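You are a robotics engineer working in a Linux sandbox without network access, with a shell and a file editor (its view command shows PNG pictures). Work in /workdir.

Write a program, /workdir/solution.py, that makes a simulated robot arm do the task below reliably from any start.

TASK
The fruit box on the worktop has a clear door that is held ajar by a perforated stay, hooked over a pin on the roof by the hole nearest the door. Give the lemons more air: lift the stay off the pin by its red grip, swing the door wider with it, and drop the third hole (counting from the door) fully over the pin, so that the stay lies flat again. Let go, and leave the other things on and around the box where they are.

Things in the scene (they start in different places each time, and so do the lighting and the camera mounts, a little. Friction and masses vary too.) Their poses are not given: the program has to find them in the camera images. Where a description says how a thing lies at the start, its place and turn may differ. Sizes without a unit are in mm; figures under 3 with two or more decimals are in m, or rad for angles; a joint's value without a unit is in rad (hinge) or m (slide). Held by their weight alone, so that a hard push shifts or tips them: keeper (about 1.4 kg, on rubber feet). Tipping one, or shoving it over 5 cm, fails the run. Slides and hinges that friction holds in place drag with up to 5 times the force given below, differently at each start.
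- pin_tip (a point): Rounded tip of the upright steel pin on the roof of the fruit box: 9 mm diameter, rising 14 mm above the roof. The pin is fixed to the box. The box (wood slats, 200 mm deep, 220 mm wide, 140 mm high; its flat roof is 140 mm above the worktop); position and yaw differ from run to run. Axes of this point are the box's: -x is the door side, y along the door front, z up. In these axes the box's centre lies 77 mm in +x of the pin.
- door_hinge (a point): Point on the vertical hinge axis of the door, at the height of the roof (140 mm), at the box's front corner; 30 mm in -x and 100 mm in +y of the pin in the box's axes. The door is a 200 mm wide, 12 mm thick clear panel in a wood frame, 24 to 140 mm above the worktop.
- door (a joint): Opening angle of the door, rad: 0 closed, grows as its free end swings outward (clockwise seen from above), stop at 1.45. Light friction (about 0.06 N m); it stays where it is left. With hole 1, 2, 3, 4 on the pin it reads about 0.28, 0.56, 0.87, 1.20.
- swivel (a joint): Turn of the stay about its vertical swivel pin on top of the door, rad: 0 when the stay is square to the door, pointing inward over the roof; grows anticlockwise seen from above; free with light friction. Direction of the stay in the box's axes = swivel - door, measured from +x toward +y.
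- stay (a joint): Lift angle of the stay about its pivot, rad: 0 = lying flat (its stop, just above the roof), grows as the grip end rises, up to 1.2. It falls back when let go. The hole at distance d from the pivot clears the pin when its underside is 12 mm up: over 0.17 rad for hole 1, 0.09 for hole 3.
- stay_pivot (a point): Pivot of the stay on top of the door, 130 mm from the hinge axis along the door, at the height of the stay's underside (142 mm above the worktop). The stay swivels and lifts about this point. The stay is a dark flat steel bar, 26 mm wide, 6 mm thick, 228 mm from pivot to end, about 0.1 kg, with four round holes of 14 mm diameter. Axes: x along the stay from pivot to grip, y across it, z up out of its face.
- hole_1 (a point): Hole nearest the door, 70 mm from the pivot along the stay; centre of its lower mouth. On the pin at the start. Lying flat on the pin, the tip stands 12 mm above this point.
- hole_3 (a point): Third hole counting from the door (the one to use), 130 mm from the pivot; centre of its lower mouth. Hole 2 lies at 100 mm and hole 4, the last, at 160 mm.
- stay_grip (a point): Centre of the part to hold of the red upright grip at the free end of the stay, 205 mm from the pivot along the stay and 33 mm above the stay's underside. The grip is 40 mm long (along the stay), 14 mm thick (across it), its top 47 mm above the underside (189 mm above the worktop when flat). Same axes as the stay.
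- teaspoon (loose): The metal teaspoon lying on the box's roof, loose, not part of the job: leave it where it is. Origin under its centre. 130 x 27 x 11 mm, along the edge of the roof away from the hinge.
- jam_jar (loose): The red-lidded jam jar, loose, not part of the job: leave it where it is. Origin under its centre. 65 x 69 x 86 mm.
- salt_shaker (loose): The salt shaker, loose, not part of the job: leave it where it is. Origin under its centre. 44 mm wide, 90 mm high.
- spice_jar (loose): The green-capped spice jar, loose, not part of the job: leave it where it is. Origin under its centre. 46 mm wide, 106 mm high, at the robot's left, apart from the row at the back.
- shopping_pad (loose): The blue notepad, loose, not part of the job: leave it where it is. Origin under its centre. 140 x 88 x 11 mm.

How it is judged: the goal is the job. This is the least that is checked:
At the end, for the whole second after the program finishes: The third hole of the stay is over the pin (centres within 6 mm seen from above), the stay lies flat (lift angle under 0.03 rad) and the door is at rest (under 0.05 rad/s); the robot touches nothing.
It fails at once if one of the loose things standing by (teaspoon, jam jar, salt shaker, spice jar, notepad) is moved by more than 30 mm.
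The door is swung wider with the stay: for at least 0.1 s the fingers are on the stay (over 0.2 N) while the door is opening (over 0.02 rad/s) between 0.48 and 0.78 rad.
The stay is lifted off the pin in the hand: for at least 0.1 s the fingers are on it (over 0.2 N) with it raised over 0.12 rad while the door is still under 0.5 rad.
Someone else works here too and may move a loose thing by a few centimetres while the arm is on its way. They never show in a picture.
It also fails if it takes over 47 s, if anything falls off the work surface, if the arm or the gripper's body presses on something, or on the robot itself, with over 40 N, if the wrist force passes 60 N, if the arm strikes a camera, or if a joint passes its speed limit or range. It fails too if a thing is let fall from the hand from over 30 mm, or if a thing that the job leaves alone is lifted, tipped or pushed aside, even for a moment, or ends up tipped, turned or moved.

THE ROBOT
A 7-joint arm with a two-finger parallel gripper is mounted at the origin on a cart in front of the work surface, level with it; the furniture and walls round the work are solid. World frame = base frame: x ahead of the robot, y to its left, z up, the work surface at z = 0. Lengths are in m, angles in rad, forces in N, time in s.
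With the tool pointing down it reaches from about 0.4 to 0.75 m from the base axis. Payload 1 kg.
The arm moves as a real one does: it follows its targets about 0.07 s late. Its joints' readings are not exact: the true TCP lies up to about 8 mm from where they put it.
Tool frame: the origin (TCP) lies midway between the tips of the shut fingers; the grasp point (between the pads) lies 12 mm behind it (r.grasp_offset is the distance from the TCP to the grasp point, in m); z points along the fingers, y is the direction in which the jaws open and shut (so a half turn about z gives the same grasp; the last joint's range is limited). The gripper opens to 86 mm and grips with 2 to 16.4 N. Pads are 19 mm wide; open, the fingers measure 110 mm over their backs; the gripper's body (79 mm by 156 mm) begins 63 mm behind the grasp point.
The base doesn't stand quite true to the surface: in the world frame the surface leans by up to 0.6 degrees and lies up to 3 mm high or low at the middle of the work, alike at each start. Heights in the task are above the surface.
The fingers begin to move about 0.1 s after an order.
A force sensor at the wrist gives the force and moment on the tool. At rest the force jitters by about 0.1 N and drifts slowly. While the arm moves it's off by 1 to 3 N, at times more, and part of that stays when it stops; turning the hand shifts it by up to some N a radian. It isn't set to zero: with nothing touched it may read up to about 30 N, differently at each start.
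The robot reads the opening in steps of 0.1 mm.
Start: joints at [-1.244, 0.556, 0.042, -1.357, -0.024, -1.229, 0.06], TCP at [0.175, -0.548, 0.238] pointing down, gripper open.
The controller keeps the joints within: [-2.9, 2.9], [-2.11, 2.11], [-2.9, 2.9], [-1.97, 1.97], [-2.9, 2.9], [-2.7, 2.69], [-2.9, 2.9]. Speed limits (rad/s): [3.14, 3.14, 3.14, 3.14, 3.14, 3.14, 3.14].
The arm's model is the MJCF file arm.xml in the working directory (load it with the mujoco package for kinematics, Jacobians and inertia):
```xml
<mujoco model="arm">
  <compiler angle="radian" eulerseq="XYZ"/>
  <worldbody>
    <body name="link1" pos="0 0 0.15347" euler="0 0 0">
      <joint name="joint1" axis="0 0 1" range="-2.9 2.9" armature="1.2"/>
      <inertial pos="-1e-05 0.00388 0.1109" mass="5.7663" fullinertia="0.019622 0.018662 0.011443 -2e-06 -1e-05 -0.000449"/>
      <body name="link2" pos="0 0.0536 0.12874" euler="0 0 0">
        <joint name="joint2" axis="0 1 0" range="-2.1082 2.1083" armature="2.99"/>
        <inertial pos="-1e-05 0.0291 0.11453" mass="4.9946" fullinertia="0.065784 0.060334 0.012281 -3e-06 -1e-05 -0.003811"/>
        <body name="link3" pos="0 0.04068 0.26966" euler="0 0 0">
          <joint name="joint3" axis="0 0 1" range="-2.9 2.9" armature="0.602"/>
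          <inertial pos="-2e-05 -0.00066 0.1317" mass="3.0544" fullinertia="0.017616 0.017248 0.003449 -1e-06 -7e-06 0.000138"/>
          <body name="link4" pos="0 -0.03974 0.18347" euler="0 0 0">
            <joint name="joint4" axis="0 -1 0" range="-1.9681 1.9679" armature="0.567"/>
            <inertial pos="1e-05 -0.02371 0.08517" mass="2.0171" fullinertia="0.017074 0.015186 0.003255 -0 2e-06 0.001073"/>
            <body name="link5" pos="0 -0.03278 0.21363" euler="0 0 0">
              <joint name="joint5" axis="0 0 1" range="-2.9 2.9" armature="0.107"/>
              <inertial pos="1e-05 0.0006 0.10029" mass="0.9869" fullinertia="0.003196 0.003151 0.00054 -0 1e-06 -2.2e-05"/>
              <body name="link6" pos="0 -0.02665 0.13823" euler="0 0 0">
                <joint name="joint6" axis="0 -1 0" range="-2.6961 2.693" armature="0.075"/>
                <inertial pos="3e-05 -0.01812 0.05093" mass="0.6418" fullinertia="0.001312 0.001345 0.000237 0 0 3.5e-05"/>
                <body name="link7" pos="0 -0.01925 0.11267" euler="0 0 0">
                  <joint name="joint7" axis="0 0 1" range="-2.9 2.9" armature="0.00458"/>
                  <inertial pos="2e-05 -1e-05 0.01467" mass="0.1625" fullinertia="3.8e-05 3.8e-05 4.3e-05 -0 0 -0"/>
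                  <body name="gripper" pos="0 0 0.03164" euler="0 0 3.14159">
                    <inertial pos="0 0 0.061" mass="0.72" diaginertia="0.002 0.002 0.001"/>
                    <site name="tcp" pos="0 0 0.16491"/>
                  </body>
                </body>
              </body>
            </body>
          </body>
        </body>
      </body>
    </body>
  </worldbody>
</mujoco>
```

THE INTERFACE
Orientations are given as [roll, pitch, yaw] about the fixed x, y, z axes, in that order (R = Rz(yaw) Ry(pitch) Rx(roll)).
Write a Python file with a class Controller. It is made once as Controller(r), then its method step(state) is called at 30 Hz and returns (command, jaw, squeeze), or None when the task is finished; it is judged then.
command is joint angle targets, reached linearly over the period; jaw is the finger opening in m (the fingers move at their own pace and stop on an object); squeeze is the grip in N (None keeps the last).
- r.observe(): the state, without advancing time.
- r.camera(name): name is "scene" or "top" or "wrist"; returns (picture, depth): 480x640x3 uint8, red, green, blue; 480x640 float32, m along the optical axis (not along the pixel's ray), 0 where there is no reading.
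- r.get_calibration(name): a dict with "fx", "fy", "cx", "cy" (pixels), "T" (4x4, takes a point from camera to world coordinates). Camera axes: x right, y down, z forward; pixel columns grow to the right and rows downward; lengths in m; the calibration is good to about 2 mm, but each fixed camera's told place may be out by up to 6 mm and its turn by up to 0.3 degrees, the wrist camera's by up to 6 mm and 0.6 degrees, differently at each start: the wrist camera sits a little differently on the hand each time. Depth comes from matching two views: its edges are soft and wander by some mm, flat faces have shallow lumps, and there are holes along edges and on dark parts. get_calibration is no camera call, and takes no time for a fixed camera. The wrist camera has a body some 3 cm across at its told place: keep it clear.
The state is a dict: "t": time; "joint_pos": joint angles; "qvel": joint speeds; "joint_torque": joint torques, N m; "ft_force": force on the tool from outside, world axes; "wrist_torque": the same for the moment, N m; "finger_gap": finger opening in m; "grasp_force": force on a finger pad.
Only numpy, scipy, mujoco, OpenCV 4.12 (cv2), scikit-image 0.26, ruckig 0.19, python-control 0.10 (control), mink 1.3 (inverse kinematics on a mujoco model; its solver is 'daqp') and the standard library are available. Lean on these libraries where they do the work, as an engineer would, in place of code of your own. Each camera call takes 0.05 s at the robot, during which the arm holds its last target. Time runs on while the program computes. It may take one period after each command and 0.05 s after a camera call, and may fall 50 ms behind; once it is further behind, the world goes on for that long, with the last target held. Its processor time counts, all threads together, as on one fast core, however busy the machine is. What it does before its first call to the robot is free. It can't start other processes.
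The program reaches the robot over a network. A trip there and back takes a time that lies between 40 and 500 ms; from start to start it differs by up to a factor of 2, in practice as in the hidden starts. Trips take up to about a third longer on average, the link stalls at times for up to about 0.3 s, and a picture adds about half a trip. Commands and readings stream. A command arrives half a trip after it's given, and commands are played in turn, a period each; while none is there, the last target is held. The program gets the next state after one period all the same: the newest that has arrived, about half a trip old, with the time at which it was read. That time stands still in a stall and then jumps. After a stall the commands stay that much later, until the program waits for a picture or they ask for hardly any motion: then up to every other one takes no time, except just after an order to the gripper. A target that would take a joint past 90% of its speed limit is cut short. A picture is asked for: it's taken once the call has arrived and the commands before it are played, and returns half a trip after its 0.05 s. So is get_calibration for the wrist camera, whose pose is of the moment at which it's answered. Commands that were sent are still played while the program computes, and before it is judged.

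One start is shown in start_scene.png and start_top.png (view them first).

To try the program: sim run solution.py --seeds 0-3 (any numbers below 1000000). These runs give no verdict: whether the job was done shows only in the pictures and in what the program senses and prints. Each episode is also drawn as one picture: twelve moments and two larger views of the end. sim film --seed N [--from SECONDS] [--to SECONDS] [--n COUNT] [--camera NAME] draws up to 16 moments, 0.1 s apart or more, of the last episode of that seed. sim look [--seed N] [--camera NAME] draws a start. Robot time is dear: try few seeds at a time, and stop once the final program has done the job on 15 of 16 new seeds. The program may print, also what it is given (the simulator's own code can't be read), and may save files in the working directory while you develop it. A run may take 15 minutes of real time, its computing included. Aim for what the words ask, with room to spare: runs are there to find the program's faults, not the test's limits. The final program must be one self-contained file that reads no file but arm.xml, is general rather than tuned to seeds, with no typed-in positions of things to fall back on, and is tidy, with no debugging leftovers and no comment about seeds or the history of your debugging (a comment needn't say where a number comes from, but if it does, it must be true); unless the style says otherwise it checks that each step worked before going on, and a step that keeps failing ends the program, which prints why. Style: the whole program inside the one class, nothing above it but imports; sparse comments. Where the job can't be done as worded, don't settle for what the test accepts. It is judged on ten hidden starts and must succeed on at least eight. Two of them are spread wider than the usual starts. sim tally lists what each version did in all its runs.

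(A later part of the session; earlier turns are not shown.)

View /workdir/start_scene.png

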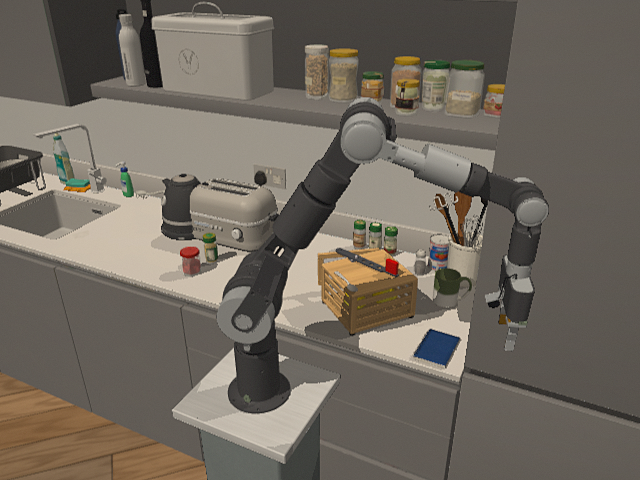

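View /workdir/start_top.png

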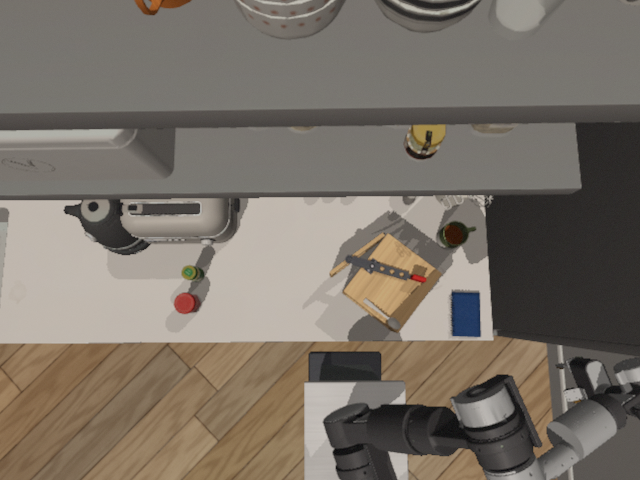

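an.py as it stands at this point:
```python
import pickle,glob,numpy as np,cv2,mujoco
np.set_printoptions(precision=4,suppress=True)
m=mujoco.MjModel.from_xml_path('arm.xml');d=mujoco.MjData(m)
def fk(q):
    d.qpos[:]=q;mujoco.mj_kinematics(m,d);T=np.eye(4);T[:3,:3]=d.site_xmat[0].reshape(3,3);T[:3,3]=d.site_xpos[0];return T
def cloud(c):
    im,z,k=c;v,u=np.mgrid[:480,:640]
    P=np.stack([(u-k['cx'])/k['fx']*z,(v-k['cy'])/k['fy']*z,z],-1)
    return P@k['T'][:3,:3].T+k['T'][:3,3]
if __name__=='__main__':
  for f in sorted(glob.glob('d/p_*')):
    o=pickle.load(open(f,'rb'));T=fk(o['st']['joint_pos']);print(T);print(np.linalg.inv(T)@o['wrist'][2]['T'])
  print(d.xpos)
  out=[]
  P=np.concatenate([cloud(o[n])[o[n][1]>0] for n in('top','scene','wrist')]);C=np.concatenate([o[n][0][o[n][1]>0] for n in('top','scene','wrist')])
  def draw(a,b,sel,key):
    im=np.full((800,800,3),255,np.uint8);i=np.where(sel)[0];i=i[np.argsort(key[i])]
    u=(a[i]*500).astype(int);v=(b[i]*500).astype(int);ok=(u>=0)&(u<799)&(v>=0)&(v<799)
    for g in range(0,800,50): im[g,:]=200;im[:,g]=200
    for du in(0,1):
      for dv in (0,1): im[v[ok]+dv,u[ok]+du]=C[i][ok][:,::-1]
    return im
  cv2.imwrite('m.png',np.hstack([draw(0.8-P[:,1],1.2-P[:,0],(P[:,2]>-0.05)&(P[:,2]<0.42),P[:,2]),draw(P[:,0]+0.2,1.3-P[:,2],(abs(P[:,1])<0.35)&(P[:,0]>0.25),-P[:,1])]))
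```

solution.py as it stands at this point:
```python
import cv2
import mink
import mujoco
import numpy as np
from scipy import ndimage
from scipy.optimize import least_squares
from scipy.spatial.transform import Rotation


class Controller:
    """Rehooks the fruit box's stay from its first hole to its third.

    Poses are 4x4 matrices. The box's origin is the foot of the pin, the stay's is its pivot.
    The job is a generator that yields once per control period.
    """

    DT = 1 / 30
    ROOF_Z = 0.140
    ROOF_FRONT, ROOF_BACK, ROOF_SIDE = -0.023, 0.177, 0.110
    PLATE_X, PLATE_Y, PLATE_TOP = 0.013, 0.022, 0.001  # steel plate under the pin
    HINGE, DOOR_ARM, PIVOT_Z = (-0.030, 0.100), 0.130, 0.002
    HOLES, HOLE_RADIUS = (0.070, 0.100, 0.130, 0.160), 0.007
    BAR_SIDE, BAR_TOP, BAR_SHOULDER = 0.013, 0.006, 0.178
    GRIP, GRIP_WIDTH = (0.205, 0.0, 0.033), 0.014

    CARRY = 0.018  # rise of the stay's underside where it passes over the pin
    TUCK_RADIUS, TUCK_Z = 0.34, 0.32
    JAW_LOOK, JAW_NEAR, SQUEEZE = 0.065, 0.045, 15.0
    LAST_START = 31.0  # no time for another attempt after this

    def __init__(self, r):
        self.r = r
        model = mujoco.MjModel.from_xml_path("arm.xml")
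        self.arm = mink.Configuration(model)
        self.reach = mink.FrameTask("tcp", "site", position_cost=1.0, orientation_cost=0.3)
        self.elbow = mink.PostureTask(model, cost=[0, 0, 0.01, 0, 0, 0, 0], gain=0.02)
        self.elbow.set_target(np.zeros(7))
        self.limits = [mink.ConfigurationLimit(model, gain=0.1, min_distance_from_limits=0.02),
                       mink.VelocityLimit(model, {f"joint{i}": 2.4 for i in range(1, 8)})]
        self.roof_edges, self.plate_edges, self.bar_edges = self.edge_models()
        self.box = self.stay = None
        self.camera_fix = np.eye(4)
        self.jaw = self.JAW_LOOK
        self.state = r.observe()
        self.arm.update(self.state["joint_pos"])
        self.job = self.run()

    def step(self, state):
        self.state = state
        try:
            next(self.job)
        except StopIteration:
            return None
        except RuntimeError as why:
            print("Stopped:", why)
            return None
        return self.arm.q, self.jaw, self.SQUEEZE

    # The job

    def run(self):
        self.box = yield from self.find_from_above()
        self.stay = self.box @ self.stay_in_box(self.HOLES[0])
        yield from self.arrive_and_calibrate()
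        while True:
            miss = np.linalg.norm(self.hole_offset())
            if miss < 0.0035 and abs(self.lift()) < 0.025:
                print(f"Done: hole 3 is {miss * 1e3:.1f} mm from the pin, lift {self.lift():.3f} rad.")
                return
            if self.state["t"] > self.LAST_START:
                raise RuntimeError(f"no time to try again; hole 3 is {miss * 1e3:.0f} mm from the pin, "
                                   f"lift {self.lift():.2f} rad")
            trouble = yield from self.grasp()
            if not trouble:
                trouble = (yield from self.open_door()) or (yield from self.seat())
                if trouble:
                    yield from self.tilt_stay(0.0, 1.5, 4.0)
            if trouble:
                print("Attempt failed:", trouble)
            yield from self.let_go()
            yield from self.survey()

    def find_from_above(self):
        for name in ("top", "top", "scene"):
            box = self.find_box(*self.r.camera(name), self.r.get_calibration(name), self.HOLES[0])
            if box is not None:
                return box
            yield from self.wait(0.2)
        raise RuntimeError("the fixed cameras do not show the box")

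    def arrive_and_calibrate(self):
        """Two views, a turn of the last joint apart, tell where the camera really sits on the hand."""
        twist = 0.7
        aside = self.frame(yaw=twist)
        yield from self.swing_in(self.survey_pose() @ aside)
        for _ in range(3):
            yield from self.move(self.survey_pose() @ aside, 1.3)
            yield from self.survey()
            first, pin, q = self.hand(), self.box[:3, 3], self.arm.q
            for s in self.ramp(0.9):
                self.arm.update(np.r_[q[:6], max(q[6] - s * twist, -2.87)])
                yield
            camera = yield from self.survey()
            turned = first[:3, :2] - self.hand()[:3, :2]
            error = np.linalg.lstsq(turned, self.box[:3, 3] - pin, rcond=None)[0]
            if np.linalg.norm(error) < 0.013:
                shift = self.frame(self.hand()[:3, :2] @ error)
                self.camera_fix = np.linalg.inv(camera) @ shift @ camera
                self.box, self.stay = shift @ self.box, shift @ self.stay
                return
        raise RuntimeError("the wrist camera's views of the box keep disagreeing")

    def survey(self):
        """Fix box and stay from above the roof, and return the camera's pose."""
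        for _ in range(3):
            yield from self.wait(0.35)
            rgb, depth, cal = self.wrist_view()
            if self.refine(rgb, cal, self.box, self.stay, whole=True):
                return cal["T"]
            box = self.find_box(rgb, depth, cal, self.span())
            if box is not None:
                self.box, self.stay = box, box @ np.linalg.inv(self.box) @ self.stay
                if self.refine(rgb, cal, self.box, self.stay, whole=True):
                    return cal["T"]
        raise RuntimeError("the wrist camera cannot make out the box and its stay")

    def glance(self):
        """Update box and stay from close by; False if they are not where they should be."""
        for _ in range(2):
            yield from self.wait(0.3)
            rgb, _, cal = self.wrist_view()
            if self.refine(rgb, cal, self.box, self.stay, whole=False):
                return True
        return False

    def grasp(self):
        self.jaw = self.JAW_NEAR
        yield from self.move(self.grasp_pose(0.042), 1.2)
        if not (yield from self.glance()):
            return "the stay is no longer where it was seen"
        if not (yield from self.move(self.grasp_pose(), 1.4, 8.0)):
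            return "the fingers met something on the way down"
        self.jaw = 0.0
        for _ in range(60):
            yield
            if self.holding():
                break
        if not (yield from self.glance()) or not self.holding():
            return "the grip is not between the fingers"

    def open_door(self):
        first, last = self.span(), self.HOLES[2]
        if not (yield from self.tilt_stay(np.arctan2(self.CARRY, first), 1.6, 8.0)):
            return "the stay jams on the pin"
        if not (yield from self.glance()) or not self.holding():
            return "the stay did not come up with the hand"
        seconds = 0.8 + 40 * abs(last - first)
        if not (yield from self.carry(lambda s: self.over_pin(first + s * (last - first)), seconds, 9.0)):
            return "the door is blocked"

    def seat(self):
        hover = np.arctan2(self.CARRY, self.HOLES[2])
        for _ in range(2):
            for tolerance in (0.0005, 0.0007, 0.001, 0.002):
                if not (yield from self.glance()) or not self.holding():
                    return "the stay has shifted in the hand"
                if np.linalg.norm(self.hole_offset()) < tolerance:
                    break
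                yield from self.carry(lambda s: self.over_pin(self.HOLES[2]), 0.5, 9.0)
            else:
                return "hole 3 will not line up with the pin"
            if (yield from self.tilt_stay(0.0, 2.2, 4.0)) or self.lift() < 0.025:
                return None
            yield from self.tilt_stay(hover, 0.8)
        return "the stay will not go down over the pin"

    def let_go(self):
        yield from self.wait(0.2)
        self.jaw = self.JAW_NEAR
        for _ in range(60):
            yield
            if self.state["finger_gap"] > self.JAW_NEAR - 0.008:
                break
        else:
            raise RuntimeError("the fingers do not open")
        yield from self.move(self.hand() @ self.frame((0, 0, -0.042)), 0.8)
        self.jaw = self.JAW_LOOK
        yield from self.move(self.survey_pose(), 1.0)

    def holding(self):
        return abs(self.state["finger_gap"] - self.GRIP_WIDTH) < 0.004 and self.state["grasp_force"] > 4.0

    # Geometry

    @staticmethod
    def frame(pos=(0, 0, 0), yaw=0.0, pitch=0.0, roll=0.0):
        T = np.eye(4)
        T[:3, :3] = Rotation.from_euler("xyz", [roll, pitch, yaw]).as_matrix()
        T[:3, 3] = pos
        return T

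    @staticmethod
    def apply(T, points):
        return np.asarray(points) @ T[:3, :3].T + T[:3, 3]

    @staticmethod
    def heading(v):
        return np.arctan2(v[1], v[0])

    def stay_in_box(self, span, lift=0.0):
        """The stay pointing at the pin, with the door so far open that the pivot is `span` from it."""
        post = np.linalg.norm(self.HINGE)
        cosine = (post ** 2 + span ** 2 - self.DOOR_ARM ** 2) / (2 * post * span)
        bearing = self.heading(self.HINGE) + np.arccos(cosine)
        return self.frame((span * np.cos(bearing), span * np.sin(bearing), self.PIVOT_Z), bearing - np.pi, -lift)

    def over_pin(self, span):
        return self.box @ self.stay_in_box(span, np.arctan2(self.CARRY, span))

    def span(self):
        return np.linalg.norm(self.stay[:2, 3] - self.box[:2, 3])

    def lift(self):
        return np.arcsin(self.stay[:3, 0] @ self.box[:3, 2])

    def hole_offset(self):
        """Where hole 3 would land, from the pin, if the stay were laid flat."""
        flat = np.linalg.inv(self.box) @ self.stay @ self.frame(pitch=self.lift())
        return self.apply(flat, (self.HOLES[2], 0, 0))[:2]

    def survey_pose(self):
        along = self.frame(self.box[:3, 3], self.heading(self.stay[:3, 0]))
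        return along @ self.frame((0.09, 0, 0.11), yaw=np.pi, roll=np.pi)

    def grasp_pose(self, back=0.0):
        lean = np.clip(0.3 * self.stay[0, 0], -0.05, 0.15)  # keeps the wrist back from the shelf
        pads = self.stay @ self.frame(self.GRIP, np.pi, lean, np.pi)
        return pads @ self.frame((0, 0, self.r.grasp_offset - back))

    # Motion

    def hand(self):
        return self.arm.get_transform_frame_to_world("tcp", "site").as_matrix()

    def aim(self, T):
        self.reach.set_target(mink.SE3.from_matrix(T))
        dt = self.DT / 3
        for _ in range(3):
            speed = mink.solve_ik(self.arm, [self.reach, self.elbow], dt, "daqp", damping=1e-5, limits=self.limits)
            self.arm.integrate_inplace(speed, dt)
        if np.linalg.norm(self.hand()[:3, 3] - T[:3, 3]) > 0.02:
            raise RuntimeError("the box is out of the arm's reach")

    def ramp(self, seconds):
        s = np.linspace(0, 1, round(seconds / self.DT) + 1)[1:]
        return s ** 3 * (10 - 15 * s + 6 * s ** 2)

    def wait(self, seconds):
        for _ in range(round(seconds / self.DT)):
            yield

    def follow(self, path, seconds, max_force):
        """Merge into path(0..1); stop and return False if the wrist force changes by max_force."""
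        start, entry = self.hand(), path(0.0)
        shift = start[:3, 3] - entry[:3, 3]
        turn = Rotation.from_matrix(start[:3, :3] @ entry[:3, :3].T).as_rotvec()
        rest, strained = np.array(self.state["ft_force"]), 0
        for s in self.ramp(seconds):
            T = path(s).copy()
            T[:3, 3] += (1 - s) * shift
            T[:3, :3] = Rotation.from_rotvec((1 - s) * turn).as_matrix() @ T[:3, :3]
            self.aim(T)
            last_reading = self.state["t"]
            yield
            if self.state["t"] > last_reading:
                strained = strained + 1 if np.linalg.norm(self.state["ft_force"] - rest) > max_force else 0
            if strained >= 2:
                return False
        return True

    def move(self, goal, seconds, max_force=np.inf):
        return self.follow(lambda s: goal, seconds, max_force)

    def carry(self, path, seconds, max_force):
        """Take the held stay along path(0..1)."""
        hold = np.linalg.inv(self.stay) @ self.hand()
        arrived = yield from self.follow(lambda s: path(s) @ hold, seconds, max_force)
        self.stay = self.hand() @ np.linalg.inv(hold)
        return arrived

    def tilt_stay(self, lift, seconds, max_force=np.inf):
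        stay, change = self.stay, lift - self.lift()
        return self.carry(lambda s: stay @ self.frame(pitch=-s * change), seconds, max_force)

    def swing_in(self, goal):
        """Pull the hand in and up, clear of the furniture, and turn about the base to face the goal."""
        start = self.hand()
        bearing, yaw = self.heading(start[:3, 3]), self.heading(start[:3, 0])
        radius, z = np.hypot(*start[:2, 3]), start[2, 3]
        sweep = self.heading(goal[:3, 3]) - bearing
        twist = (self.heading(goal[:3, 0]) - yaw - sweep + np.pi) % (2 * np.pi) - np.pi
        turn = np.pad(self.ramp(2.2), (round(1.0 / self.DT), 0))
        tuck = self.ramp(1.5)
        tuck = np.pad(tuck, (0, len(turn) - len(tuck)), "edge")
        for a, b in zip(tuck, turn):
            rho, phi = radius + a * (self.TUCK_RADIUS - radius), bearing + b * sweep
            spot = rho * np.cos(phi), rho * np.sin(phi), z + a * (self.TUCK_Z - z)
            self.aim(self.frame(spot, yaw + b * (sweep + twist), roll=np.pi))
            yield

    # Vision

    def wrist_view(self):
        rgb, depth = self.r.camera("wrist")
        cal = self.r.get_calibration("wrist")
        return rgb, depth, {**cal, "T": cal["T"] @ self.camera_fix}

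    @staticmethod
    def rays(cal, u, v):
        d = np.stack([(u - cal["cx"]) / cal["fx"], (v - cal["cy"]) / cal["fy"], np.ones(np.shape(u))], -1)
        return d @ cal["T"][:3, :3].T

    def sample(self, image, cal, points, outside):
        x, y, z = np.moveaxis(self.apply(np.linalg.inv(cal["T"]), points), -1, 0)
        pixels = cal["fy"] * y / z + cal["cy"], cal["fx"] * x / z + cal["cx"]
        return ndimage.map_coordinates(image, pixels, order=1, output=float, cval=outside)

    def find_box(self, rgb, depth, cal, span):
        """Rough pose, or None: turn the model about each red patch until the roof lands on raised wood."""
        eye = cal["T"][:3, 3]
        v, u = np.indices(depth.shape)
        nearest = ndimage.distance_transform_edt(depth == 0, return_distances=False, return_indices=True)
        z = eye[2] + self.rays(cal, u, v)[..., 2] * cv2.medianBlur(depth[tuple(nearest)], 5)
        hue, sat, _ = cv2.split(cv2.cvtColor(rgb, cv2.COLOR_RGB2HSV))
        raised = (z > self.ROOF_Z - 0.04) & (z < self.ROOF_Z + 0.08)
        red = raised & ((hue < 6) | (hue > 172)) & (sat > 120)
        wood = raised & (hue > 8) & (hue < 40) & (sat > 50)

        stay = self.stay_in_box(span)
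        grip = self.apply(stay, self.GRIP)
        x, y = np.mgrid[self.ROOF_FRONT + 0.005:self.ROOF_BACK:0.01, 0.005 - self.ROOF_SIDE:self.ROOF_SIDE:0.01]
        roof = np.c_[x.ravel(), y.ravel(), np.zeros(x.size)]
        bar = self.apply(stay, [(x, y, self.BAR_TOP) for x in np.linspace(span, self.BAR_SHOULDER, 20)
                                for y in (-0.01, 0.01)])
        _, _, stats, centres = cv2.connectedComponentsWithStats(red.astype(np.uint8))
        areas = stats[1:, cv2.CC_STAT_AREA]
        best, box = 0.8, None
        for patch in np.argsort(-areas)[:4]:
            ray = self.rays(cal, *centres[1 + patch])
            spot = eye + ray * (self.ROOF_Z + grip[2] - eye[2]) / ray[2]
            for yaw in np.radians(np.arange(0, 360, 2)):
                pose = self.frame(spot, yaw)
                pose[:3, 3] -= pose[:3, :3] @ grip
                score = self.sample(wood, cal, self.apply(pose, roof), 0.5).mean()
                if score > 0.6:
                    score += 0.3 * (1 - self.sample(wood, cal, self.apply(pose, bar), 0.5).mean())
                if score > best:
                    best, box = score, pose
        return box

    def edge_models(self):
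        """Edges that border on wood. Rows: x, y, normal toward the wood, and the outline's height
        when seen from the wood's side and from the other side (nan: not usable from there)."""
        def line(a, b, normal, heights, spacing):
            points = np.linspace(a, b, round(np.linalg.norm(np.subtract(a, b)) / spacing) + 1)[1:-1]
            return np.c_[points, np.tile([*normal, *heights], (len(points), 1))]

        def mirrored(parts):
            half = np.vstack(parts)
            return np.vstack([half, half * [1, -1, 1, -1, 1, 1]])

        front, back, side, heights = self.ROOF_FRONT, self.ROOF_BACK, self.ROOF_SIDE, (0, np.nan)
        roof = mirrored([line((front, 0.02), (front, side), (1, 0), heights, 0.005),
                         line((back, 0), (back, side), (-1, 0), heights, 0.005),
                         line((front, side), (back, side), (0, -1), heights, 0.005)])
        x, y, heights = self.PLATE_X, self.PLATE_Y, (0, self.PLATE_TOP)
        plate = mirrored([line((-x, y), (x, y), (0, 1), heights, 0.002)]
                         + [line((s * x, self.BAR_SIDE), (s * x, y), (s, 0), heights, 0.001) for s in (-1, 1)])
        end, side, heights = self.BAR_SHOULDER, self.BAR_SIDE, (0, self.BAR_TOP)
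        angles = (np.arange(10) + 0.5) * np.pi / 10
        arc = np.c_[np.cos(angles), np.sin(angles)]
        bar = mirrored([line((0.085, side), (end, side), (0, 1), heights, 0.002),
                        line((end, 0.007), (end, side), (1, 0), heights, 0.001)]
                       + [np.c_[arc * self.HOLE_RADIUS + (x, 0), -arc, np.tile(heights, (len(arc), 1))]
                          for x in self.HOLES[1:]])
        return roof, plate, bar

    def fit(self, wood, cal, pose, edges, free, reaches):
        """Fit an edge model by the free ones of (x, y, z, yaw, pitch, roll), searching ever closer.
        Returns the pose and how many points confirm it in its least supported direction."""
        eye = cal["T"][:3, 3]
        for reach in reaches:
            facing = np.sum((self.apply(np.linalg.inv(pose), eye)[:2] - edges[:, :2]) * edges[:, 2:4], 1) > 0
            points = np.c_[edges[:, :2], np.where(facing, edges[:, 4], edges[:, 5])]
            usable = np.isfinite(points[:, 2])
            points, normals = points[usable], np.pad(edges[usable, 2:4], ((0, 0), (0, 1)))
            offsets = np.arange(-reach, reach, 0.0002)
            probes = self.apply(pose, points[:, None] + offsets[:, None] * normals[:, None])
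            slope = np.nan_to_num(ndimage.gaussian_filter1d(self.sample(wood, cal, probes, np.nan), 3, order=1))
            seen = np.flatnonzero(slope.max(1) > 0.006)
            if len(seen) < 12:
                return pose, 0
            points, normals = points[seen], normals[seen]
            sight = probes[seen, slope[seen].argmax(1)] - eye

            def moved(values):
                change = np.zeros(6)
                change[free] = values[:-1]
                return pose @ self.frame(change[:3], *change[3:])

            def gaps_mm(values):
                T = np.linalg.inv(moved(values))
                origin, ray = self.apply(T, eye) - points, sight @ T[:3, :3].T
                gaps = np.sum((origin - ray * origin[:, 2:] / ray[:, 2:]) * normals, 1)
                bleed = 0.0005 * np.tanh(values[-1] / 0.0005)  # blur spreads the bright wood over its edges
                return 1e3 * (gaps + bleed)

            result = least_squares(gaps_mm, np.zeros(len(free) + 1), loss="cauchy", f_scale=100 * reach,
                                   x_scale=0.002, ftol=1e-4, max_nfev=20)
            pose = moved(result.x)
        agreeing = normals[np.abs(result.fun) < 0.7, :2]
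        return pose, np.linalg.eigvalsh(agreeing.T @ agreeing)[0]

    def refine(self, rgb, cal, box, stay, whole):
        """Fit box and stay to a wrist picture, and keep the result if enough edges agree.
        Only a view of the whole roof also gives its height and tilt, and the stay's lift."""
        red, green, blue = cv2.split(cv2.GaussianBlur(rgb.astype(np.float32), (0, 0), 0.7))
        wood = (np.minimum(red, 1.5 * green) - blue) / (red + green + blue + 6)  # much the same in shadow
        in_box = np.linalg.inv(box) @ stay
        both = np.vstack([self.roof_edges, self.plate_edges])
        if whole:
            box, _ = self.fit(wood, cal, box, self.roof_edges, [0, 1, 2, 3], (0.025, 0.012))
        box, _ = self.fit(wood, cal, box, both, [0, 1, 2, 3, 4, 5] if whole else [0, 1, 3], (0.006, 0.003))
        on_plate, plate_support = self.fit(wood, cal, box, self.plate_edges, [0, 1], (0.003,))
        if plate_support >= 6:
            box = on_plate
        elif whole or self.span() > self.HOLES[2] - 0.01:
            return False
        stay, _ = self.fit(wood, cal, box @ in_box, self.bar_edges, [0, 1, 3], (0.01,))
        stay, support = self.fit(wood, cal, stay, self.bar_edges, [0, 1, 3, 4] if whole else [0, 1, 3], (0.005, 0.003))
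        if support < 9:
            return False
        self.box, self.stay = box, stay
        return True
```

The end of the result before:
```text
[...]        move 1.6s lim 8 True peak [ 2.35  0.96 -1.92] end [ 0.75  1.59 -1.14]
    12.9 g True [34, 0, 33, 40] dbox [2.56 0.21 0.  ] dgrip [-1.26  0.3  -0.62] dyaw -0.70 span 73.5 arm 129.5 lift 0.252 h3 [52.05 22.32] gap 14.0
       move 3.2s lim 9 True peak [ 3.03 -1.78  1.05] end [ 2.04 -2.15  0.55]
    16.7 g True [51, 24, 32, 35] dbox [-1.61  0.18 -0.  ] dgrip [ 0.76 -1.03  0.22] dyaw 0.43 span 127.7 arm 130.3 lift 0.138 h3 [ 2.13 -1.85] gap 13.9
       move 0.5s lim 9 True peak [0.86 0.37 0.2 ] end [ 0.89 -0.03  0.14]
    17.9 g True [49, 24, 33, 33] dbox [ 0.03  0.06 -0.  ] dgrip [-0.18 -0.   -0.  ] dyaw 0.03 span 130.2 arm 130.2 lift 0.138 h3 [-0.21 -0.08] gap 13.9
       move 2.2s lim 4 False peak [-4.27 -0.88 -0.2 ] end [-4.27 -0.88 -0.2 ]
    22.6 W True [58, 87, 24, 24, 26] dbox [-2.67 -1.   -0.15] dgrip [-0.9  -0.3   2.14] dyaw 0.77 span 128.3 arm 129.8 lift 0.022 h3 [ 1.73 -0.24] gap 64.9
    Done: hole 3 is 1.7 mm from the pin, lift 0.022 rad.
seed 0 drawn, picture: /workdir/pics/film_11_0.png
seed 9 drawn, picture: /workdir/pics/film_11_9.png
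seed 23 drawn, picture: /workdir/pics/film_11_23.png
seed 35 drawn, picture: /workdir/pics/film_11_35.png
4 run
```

```bash
cd /workdir; cat > an8.py <<'E'
from an import *
import solution
o=pickle.load(open(sorted(glob.glob('d/p_*'))[0],'rb'))
class R: observe=lambda s:o['st']
c=solution.Controller(R())
for i in ('3589','1761','8456','9298','7783'):
  for n in (0,1,7):
    out=[]
    for h in(0,-.002):
        (im,z,cal),c.box,c.stay=pickle.load(open('d/r_%s_%02d.pkl'%(i,n),'rb'))
        c.roof_edges[:,4]=h
        c.refine(im,cal,c.box,c.stay,True)
        P=cloud((im,z,cal))[z>0];B=c.apply(np.linalg.inv(c.box),P);S=c.apply(np.linalg.inv(c.stay@c.frame(pitch=c.lift())),P)
        roof=(B[:,0]>0)&(B[:,0]<.16)&(abs(B[:,1])<.07)&(abs(S[:,1])>.02)&(abs(B[:,2])<.01)
        bar=(abs(S[:,1])<.01)&(S[:,0]>.11)&(S[:,0]<.175)&(abs(B[:,2])<.03)
        top=(abs(S[:,1])<.004)&(abs(S[:,0]-.205)<.012)&(B[:,2]>.03)
        out+=['z %.1f lift %.3f roof %.1f bar %.1f (%d) top %.1f (%d)'%(c.box[2,3]*1e3,c.lift(),np.median(B[roof,2])*1e3,np.median(B[bar,2])*1e3,bar.sum(),np.median(B[top,2])*1e3,top.sum())]
    print(i,n,' | '.join(out))
E
python3 an8.py
```

View /workdir/pics/film_11_35.png

```text
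3589 0 z 143.1 lift 0.010 roof 1.7 bar 8.7 (3174) top 50.2 (534) | z 144.6 lift 0.002 roof 0.1 bar 7.2 (3177) top 48.8 (541)
3589 1 z 141.9 lift 0.011 roof 2.0 bar 9.1 (3201) top 50.6 (537) | z 143.6 lift 0.003 roof 0.3 bar 7.4 (3203) top 48.7 (536)
3589 7 z 141.8 lift 0.023 roof 1.9 bar 9.3 (4191) top 50.4 (681) | z 143.5 lift 0.013 roof 0.2 bar 7.6 (4208) top 48.7 (676)
1761 0 z 144.5 lift 0.012 roof 2.6 bar 9.6 (3354) top 50.3 (530) | z 145.8 lift 0.005 roof 1.1 bar 8.4 (3355) top 49.1 (539)
1761 1 z 143.6 lift 0.015 roof 2.9 bar 10.2 (3439) top 51.0 (544) | z 145.4 lift 0.006 roof 1.1 bar 8.5 (3444) top 49.2 (551)
1761 7 z 143.7 lift 0.037 roof 3.0 bar 10.3 (4356) top 51.2 (678) | z 145.4 lift 0.026 roof 1.2 bar 8.6 (4351) top 49.4 (682)
8456 0 z 145.1 lift 0.012 roof 2.5 bar 9.4 (3470) top 50.3 (548) | z 146.5 lift 0.003 roof 1.0 bar 8.0 (3467) top 48.9 (561)
8456 1 z 144.3 lift 0.015 roof 2.9 bar 10.0 (3506) top 51.1 (539) | z 146.0 lift 0.005 roof 1.2 bar 8.3 (3518) top 49.3 (539)
8456 7 z 144.3 lift 0.021 roof 3.0 bar 10.4 (4284) top 51.3 (682) | z 146.0 lift 0.014 roof 1.2 bar 8.7 (4303) top 49.5 (678)
9298 0 z 136.9 lift 0.013 roof 3.4 bar 10.6 (3147) top 51.9 (506) | z 138.3 lift 0.004 roof 1.8 bar 9.1 (3152) top 50.3 (514)
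9298 1 z 136.0 lift 0.015 roof 3.6 bar 11.0 (3226) top 52.2 (503) | z 137.7 lift 0.006 roof 1.9 bar 9.2 (3227) top 50.3 (502)
9298 7 z 135.8 lift 0.022 roof 3.8 bar 11.0 (4242) top 52.1 (666) | z 137.5 lift 0.010 roof 2.0 bar 9.3 (4245) top 50.3 (664)
7783 0 z 143.8 lift 0.009 roof 1.8 bar 8.8 (3498) top 50.1 (569) | z 145.2 lift 0.002 roof 0.4 bar 7.6 (3494) top 48.9 (580)
7783 1 z 142.7 lift 0.012 roof 2.3 bar 9.4 (3544) top 50.6 (569) | z 144.2 lift 0.003 roof 0.7 bar 7.8 (3559) top 48.9 (570)
7783 7 z 142.4 lift 0.019 roof 2.4 bar 9.9 (4269) top 50.7 (701) | z 144.2 lift 0.009 roof 0.6 bar 8.2 (4260) top 48.9 (700)
```

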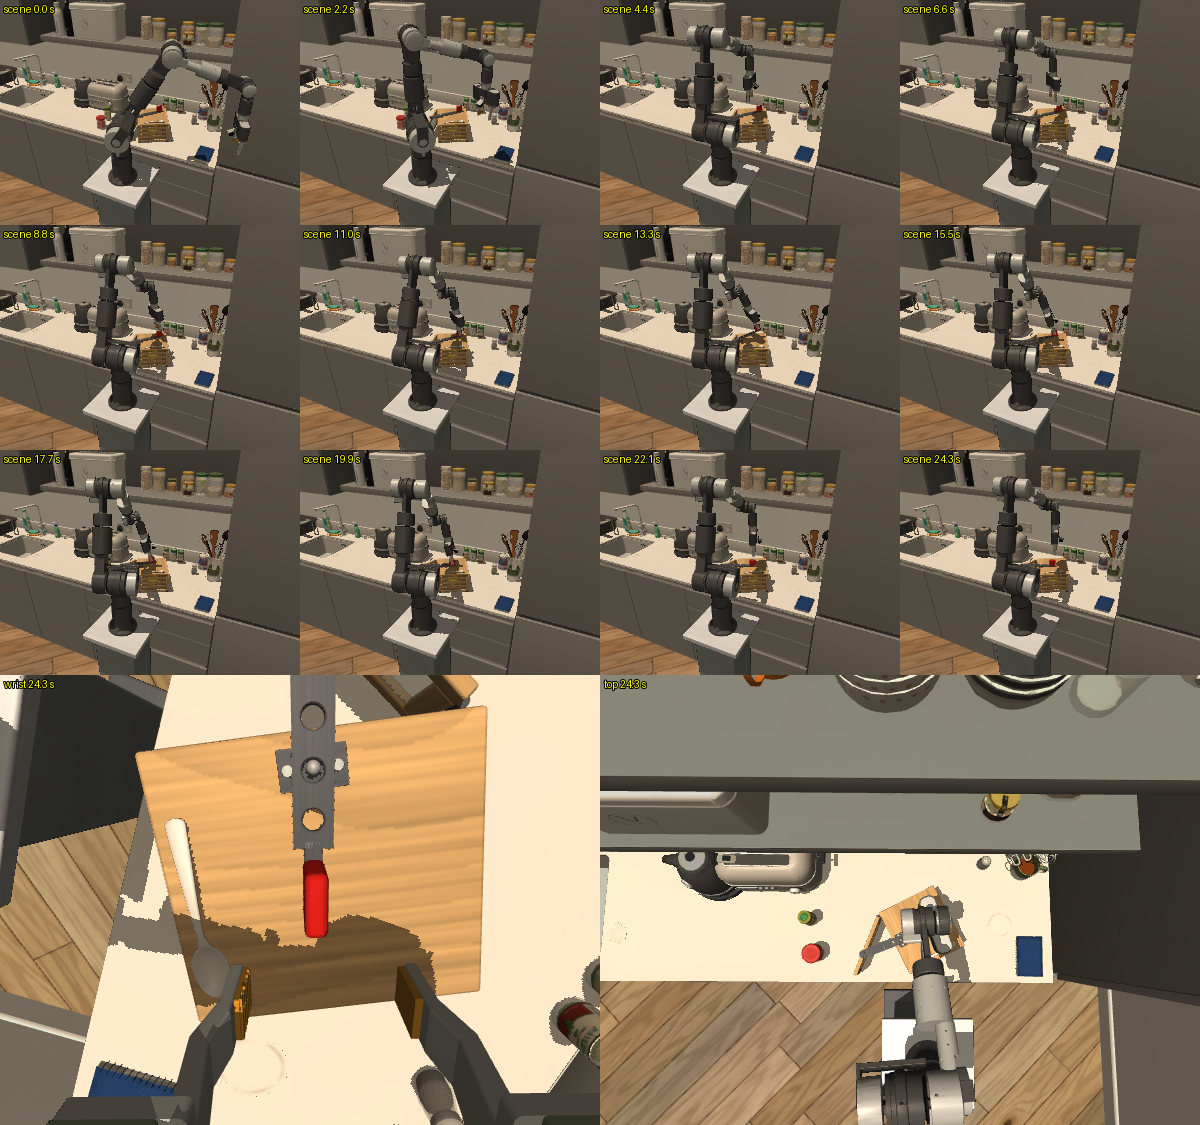

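```bash
cd /workdir; python3 - <<'E'
s=open('solution.py').read()
def rep(a,b):
    global s
    assert a in s,a
    s=s.replace(a,b)
rep("    PLATE_X,","    ROOF_RIM = -0.0025  # the roof's edges are rounded, so its outline lies below its face\n    PLATE_X,")
rep("GRIP, GRIP_WIDTH = (0.205, 0.0, 0.033), 0.014","GRIP, GRIP_WIDTH, GRIP_TOP = (0.205, 0.0, 0.033), 0.014, 0.047")
rep("self.ROOF_SIDE, (0, np.nan)","self.ROOF_SIDE, (self.ROOF_RIM, np.nan)")
rep("    LAST_START = 31.0","    FIRM, GENTLE = (9.0, 9.0, 9.0), (9.0, 9.0, 4.5)  # force changes in x, y, z that stop a move\n    LAST_START = 30.0")
rep("self.tilt_stay(0.0, 1.5, 4.0)","self.tilt_stay(0.0, 2.0, self.GENTLE)")
for a in("1.4, 8.0","1.6, 8.0","seconds, 9.0"): rep(a,a[:-3]+"self.FIRM")
rep("""                strained = strained + 1 if np.linalg.norm(self.state["ft_force"] - rest) > max_force else 0""",
"""                strained = strained + 1 if np.linalg.norm((self.state["ft_force"] - rest) / max_force) > 1 else 0""")
a=s.index("    def seat(self)");b=s.index("    def let_go")
s=s[:a]+'''    def seat(self):
        """Line the hole up above the pin, lower it round the tip, centre it again, and lay the stay flat."""
        hover = np.arctan2(self.CARRY, self.HOLES[2])
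        for _ in range(2):
            if not (yield from self.centre_hole()):
                return "hole 3 will not line up with the pin"
            if (yield from self.tilt_stay(0.05, 1.5, self.GENTLE)):
                yield from self.centre_hole()
                yield from self.tilt_stay(0.0, 1.1, self.GENTLE)
                if self.lift() < 0.015:
                    return None
            yield from self.tilt_stay(hover, 0.8, self.FIRM)
        return "the stay will not go down over the pin"

    def centre_hole(self):
        for tolerance in (0.0006, 0.0009, 0.0012, 0.002):
            if not (yield from self.glance()) or not self.holding():
                return False
            if np.linalg.norm(self.hole_offset()) < tolerance:
                return True
            goal = self.box @ self.stay_in_box(self.HOLES[2], self.lift())
            yield from self.carry(lambda s: goal, 0.5, self.FIRM)
        return False

'''+s[b:]
rep("""            rgb, depth, cal = self.wrist_view()
            if self.refine(rgb, cal, self.box, self.stay, whole=True):""","""            rgb, depth, cal = self.wrist_view()
            if self.refine(rgb, depth, cal, self.box, whole=True):""")
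rep("""            if box is not None:
                self.box, self.stay = box, box @ np.linalg.inv(self.box) @ self.stay
                if self.refine(rgb, cal, self.box, self.stay, whole=True):
                    return cal["T"]
""","""            if box is not None and self.refine(rgb, depth, cal, box, whole=True):
                return cal["T"]
""")
rep("""            rgb, _, cal = self.wrist_view()
            if self.refine(rgb, cal, self.box, self.stay, whole=False):""","""            if self.refine(*self.wrist_view(), self.box, whole=False):""")
rep("def refine(self, rgb, cal, box, stay, whole)","def refine(self, rgb, depth, cal, box, whole)")
rep("        in_box = np.linalg.inv(box) @ stay\n","")
a=s.index("        stay, _ = self.fit(wood, cal, box @ in_box")
s=s[:a]+'''        stay = box @ np.linalg.inv(self.box) @ self.stay
        if whole:
            stay = stay @ self.frame(pitch=self.lift())
            lift = self.measure_lift(depth, cal, stay)
            if lift is None:
                return False
            stay = stay @ self.frame(pitch=-lift)
        stay, support = self.fit(wood, cal, stay, self.bar_edges, [0, 1, 3], (0.012, 0.005, 0.003))
        if support < 9:
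            return False
        self.box, self.stay = box, stay
        return True

    def measure_lift(self, depth, cal, flat):
        """The stay's lift from the height of the grip above the roof, given its pose if it lay flat."""
        v, u = 2 * np.array(np.nonzero(depth[::2, ::2]))
        cloud = cal["T"][:3, 3] + self.rays(cal, u, v) * depth[v, u, None]
        x, y, z = self.apply(np.linalg.inv(flat), cloud).T
        near = np.abs(x - self.GRIP[0]) < 0.03
        roof = z[near & (np.abs(y) > 0.02) & (np.abs(y) < 0.045) & (np.abs(z) < 0.012)]
        grip = z[near & (np.abs(y) < 0.02) & (z > self.GRIP[2]) & (z < 0.09)]
        if min(len(roof), len(grip)) < 30:
            return None
        rise = np.percentile(grip, 75) - np.median(roof) - self.PIVOT_Z - self.GRIP_TOP
        return max(rise, 0.0) / self.GRIP[0]
'''
open('solution.py','w').write(s)
s=open('wrap.txt').read()
rep("def refine(s,rgb,cal,box,stay,whole):","def refine(s,rgb,depth,cal,box,whole):\n        stay=s.stay")
rep("refine(rgb,cal,box,stay,whole)","refine(rgb,depth,cal,box,whole)")
open('wrap.txt','w').write(s)
E
cat solution.py wrap.txt > dbg.py
cat > an9.py <<'E'
from an import *
import solution
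o=pickle.load(open(sorted(glob.glob('d/p_*'))[0],'rb'))
class R: observe=lambda s:o['st']
c=solution.Controller(R());g=np.random.default_rng(0)
for i in ('3589','1761','8456','9298','7783'):
  for n in (0,1,7):
    v,c.box,c.stay=pickle.load(open('d/r_%s_%02d.pkl'%(i,n),'rb'))
    ok=c.refine(*v,c.box,True);B,S,l=c.box,c.stay,c.lift();res=[]
    for k in range(12):
        c.box,c.stay=B,S
        k=c.refine(*v,B@c.frame(g.uniform(-1,1,3)*[.02,.02,.008],g.uniform(-.07,.07)),True)
        res.append('%.1f'%(1e3*max(np.linalg.norm((c.box-B)[:3,3]),np.linalg.norm((c.stay-S)[:3,3]))) if k else '-')
    print(i,n,ok,'%.4f'%l,*res)
E
python3 an9.py; sim run dbg.py --seeds 9,7,29
```

```text
3589 0 True -0.0000 0.1 0.0 0.0 0.0 0.0 0.0 0.0 0.1 0.0 0.0 0.0 0.1
3589 1 True 0.0000 0.1 0.1 0.1 0.1 0.1 0.1 0.1 0.1 0.0 0.0 0.0 -
3589 7 True 0.0000 - 0.0 0.1 0.1 0.2 0.1 0.2 0.1 0.1 0.1 0.1 0.2
1761 0 True 0.0000 0.0 0.1 0.0 0.1 0.1 0.0 0.1 0.0 0.0 0.0 0.1 0.0
1761 1 True 0.0000 0.0 0.0 0.0 0.0 0.0 0.0 0.0 0.0 0.0 0.0 0.0 0.0
1761 7 True 0.0000 0.2 0.1 0.1 0.1 0.2 0.2 0.1 0.1 0.1 0.1 0.2 0.1
8456 0 True 0.0000 0.0 0.0 0.1 0.0 0.0 0.1 0.0 0.1 0.1 0.1 0.0 0.1
8456 1 True 0.0000 0.1 0.1 0.1 0.1 0.1 0.1 0.1 0.1 0.1 0.1 0.1 0.1
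8456 7 True 0.0000 - 0.1 - 0.1 0.0 - 0.0 0.1 - 0.0 0.1 0.0
9298 0 True 0.0000 0.1 0.1 0.1 0.1 0.0 0.1 0.0 0.1 0.0 0.1 0.1 0.1
9298 1 True 0.0000 0.0 0.0 0.0 0.0 - 0.0 0.0 0.0 0.0 0.0 0.0 0.0
9298 7 True -0.0000 0.0 0.0 0.0 0.1 0.1 0.1 0.0 0.1 0.1 0.0 0.0 0.1
7783 0 True 0.0000 0.1 0.0 0.0 0.1 0.1 0.0 0.1 0.0 0.0 0.0 0.1 0.1
7783 1 True 0.0000 0.2 0.0 0.2 0.1 0.0 0.0 0.0 0.2 0.0 0.0 0.0 0.1
7783 7 True 0.0000 0.0 0.1 0.0 0.0 0.0 0.0 0.0 0.0 0.0 0.1 0.1 0.1
seed 9: stopped at 9.90 s: the program stopped with an error, or used up its computing time (9.9 s, 0.1 s of it while the program computed)
  peaks (forces smoothed over 0.04 s; joint_speed as a share of its limit): {'wrist_N': 4.54, 'joint_speed': 0.46}
  printed:
    Traceback (most recent call last):
      File "/workdir/dbg.py", line 53, in step
        next(self.job)
        ~~~~^^^^^^^^^^
      File "/workdir/dbg.py", line 75, in run
        trouble = yield from self.grasp()
                  ^^^^^^^^^^^^^^^^^^^^^^^
      File "/workdir/dbg.py", line 140, in grasp
        if not (yield from self.move(self.grasp_pose(), 1.4, self.FIRM)):
                ^^^^^^^^^^^^^^^^^^^^^^^^^^^^^^^^^^^^^^^^^^^^^^^^^^^^^^^
      File "/workdir/dbg.py", line 497, in follow
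        if max_force<99: print('   move %.1fs lim %g'%(seconds,max_force),ok,'peak',F[np.linalg.norm(F,axis=1).argmax()],'end',F[-1])
           ^^^^^^^^^^^^
    TypeError: '<' not supported between instances of 'tuple' and 'int'
    id 1761
    5.0 W True [54, 74, 20, 39] dbox [ 9.75 -5.94  6.02] dgrip [ 6.56 -8.82  7.15] dyaw 0.03 span 70.1 arm 130.0 lift 0.000 h3 [55.87 21.57] gap 64.9
    6.5 W True [53, 75, 20, 32] dbox [-1.52  0.02 -0.23] dgrip [-1.63  0.82 -0.45] dyaw 0.01 span 70.4 arm 130.0 lift 0.000 h3 [55.57 21.58] gap 64.9
       camfix [-2.22 -0.07 -0.02] box [ 487.76 -109.59  145.78] -94
    8.2 g True [40, 0, 40] dbox [ 0.41 -0.05  0.  ] dgrip [ 0.31 -0.46 -0.  ] dyaw -0.11 span 70.5 arm 130.1 lift -0.000 h3 [55.51 21.56] gap 45.0
seed 7: stopped at 9.89 s: the program stopped with an error, or used up its computing time (9.89 s, 0.1 s of it while the program computed)
  peaks (forces smoothed over 0.04 s; joint_speed as a share of its limit): {'wrist_N': 2.84, 'joint_speed': 0.46}
  printed:
    Traceback (most recent call last):
      File "/workdir/dbg.py", line 53, in step
        next(self.job)
        ~~~~^^^^^^^^^^
      File "/workdir/dbg.py", line 75, in run
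        trouble = yield from self.grasp()
                  ^^^^^^^^^^^^^^^^^^^^^^^
      File "/workdir/dbg.py", line 140, in grasp
        if not (yield from self.move(self.grasp_pose(), 1.4, self.FIRM)):
                ^^^^^^^^^^^^^^^^^^^^^^^^^^^^^^^^^^^^^^^^^^^^^^^^^^^^^^^
      File "/workdir/dbg.py", line 497, in follow
        if max_force<99: print('   move %.1fs lim %g'%(seconds,max_force),ok,'peak',F[np.linalg.norm(F,axis=1).argmax()],'end',F[-1])
           ^^^^^^^^^^^^
    TypeError: '<' not supported between instances of 'tuple' and 'int'
    id 2307
    5.0 W True [53, 73, 20, 40] dbox [ 6.45 -5.93  2.39] dgrip [ 3.77 -4.6   4.24] dyaw 1.17 span 69.6 arm 130.1 lift 0.000 h3 [56.15 22.29] gap 64.9
    6.5 W True [56, 79, 21, 40] dbox [ 1.44  0.95 -0.29] dgrip [ 1.58 -0.01  0.06] dyaw -0.08 span 69.6 arm 130.0 lift -0.000 h3 [56.16 22.22] gap 64.9
       camfix [ 2.11 -1.3  -0.44] box [417.78 186.8  142.11] -87
    8.2 g True [39, 0, 40] dbox [ 0.41 -0.63 -0.  ] dgrip [-0.08 -0.65 -0.  ] dyaw -0.06 span 69.9 arm 129.9 lift -0.000 h3 [55.87 22.33] gap 45.0
seed 29: stopped at 10.05 s: the program stopped with an error, or used up its computing time (10.05 s, 0.1 s of it while the program computed)
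  peaks (forces smoothed over 0.04 s; joint_speed as a share of its limit): {'wrist_N': 1.45, 'joint_speed': 0.45}
  printed:
    Traceback (most recent call last):
      File "/workdir/dbg.py", line 53, in step
        next(self.job)
        ~~~~^^^^^^^^^^
      File "/workdir/dbg.py", line 75, in run
        trouble = yield from self.grasp()
                  ^^^^^^^^^^^^^^^^^^^^^^^
      File "/workdir/dbg.py", line 140, in grasp
        if not (yield from self.move(self.grasp_pose(), 1.4, self.FIRM)):
                ^^^^^^^^^^^^^^^^^^^^^^^^^^^^^^^^^^^^^^^^^^^^^^^^^^^^^^^
      File "/workdir/dbg.py", line 497, in follow
        if max_force<99: print('   move %.1fs lim %g'%(seconds,max_force),ok,'peak',F[np.linalg.norm(F,axis=1).argmax()],'end',F[-1])
           ^^^^^^^^^^^^
    TypeError: '<' not supported between instances of 'tuple' and 'int'
    id 6413
    5.0 W True [52, 67, 19, 40] dbox [11.02 -2.75  6.85] dgrip [ 9.55 -4.68  8.23] dyaw 0.81 span 69.4 arm 130.2 lift -0.000 h3 [56.68 21.53] gap 64.9
    6.6 W True [49, 72, 21, 40] dbox [ 0.11  2.65 -0.32] dgrip [ 1.07  2.1  -0.3 ] dyaw -0.13 span 69.4 arm 130.0 lift 0.000 h3 [56.75 21.37] gap 64.9
       camfix [ 0.19 -3.66 -1.22] box [436.25 -85.74 146.52] -99
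    8.3 g True [33, 0, 40] dbox [ 0.36 -0.53 -0.  ] dgrip [-0.08 -0.62 -0.  ] dyaw -0.03 span 69.6 arm 130.1 lift 0.000 h3 [56.52 21.34] gap 45.0
seed 7 drawn, picture: /workdir/pics/film_14_7.png
seed 9 drawn, picture: /workdir/pics/film_14_9.png
seed 29 drawn, picture: /workdir/pics/film_14_29.png
3 run
```

```bash
cd /workdir; sed -i "s/if max_force<99: print('   move %.1fs lim %g'%(seconds,max_force)/if np.min(max_force)<99: print('   move %.1fs'%seconds/" wrap.txt; cat solution.py wrap.txt > dbg.py
sed 's/        return max(rise, 0.0)/        self.raw=rise\n&/' solution.py > tmpsol.py; sed "s/import solution/import tmpsol as solution/; s/range(12)/range(0)/; s/'%.4f'%l/'raw mm %.2f'%(c.raw*1e3)/" an9.py > t.py; python3 t.py | tr '\n' ';'; echo; sim run dbg.py --seeds 9,7
```

```text
3589 0 True raw mm -0.55;3589 1 True raw mm -0.52;3589 7 True raw mm -0.49;1761 0 True raw mm -1.02;1761 1 True raw mm -0.73;1761 7 True raw mm -0.64;8456 0 True raw mm -1.02;8456 1 True raw mm -0.75;8456 7 True raw mm -0.64;9298 0 True raw mm -0.73;9298 1 True raw mm -0.88;9298 7 True raw mm -0.60;7783 0 True raw mm -0.59;7783 1 True raw mm -0.59;7783 7 True raw mm -0.64;
seed 9: ran (23.97 s, 0.05 s of it while the program computed)
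  peaks (forces smoothed over 0.04 s; joint_speed as a share of its limit): {'wrist_N': 3.47, 'joint_speed': 0.46}
  printed:
    id 3312
    4.9 W True [54, 74, 20, 38] dbox [ 9.76 -5.86  6.36] dgrip [ 6.64 -8.74  7.52] dyaw 0.06 span 70.1 arm 130.0 lift -0.000 h3 [55.92 21.57] gap 64.9
    6.5 W True [54, 75, 20, 35] dbox [-1.55 -0.14 -0.61] dgrip [-1.69  0.7  -0.78] dyaw -0.02 span 70.3 arm 129.9 lift 0.000 h3 [55.65 21.63] gap 64.9
       camfix [-2.26  0.15  0.05] box [ 487.72 -109.79  145.74] -94
    8.2 g True [40, 0, 40] dbox [ 0.45 -0.02  0.  ] dgrip [ 0.3  -0.42  0.  ] dyaw -0.12 span 70.4 arm 130.0 lift 0.000 h3 [55.52 21.64] gap 45.0
       move 1.4s True peak [ 0.23 -0.    0.79] end [ 0.14 -0.05  0.29]
    10.5 g True [27, 0, 40] dbox [0.56 0.53 0.  ] dgrip [ 0.32 -0.84  0.  ] dyaw -0.26 span 70.8 arm 130.3 lift 0.000 h3 [55.46 20.7 ] gap 13.9
       move 1.6s True peak [ 3.14  0.5  -1.  ] end [ 2.57  0.58 -0.31]
    12.7 g True [33, 0, 39] dbox [-0.07 -0.33  0.  ] dgrip [-0.03 -0.82  0.04] dyaw -0.26 span 70.7 arm 130.1 lift 0.249 h3 [55.62 20.67] gap 13.9
       move 3.2s True peak [ 1.34 -2.22 -0.24] end [ 1.19 -1.94 -0.26]
    16.4 g True [28, 24, 25] dbox [-1.01  0.19 -0.  ] dgrip [-0.63  0.74  0.14] dyaw 0.35 span 129.6 arm 130.0 lift 0.138 h3 [0.41 0.18] gap 13.9
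       move 1.5s True peak [-2.91  0.66  1.23] end [-2.36  0.86  1.17]
    18.4 g True [37, 24, 24] dbox [-0.01  0.04  0.  ] dgrip [-0.67 -0.1   0.  ] dyaw -0.11 span 130.3 arm 130.2 lift 0.050 h3 [-0.25  0.27] gap 13.9
       move 1.1s True peak [-1.2  -0.14  0.24] end [-1.16 -0.08  0.14]
    22.4 W True [54, 84, 24, 19] dbox [-0.61 -0.48  0.06] dgrip [-0.09 -0.4  -0.11] dyaw 0.01 span 129.9 arm 129.7 lift 0.000 h3 [0.16 0.52] gap 64.9
    Done: hole 3 is 0.5 mm from the pin, lift 0.000 rad.
seed 7: ran (26.22 s, 0.1 s of it while the program computed)
  peaks (forces smoothed over 0.04 s; joint_speed as a share of its limit): {'wrist_N': 3.4, 'joint_speed': 0.46}
  printed:
    id 2307
    5.0 W True [53, 73, 20, 40] dbox [ 6.45 -5.93  2.39] dgrip [ 3.77 -4.6   4.24] dyaw 1.17 span 69.6 arm 130.1 lift 0.000 h3 [56.15 22.29] gap 64.9
    6.5 W True [56, 79, 21, 40] dbox [ 1.44  0.95 -0.29] dgrip [ 1.58 -0.01  0.06] dyaw -0.08 span 69.6 arm 130.0 lift -0.000 h3 [56.16 22.22] gap 64.9
       camfix [ 2.11 -1.3  -0.44] box [417.78 186.8  142.11] -87
    8.2 g True [39, 0, 40] dbox [ 0.41 -0.63 -0.  ] dgrip [-0.08 -0.65 -0.  ] dyaw -0.06 span 69.9 arm 129.9 lift -0.000 h3 [55.87 22.33] gap 45.0
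       move 1.4s True peak [-0.84  0.15  0.52] end [-0.08  0.06  0.19]
    10.6 g True [26, 0, 40] dbox [0.32 0.49 0.  ] dgrip [-0.28 -0.28  0.  ] dyaw -0.09 span 70.6 arm 130.6 lift 0.000 h3 [55.37 21.55] gap 13.9
       move 1.6s True peak [ 1.3   0.48 -2.32] end [ 1.68  0.74 -1.  ]
    12.7 g True [35, 0, 40] dbox [ 0.48 -0.47 -0.  ] dgrip [-0.78 -0.06 -0.07] dyaw -0.30 span 71.6 arm 129.9 lift 0.250 h3 [54.07 22.09] gap 14.0
       move 3.2s True peak [ 3.82 -1.36  1.92] end [ 2.42 -2.26  1.24]
    16.5 g True [41, 24, 31] dbox [-2.04  1.    0.  ] dgrip [ 0.3  -0.29  0.29] dyaw 0.39 span 127.6 arm 130.3 lift 0.138 h3 [ 2.19 -1.84] gap 13.9
       move 0.5s True peak [0.6  0.01 0.42] end [-0.05  0.02  0.4 ]
    17.5 g True [27, 24, 26] dbox [-0.29  0.05 -0.  ] dgrip [-0.43  0.05  0.04] dyaw 0.13 span 130.2 arm 130.3 lift 0.138 h3 [-0.15 -0.11] gap 13.9
       move 1.5s True peak [-3.85  1.14 -0.33] end [-3.52  0.53 -0.83]
    19.5 g True [39, 24, 27] dbox [0.13 0.04 0.  ] dgrip [-0.35 -0.06 -0.01] dyaw -0.17 span 130.6 arm 130.3 lift 0.050 h3 [-0.61  0.06] gap 13.9
       move 0.5s True peak [-0.56  0.    0.48] end [-0.38  0.03  0.27]
    20.6 g True [39, 24, 26] dbox [ 0.47 -0.11  0.  ] dgrip [ 0.44 -0.3  -0.02] dyaw 0.01 span 130.1 arm 130.2 lift 0.050 h3 [-0.07 -0.26] gap 13.9
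       move 1.1s True peak [-0.71 -1.05  0.86] end [-0.64 -0.84  0.92]
    24.6 W True [55, 86, 24, 25] dbox [ 0.06 -0.51  0.09] dgrip [ 1.42 -0.16  0.09] dyaw 0.32 span 128.8 arm 130.0 lift -0.000 h3 [ 1.2  -0.58] gap 64.9
    Done: hole 3 is 1.3 mm from the pin, lift -0.000 rad.
seed 7 drawn, picture: /workdir/pics/film_16_7.png
seed 9 drawn, picture: /workdir/pics/film_16_9.png
2 run
```

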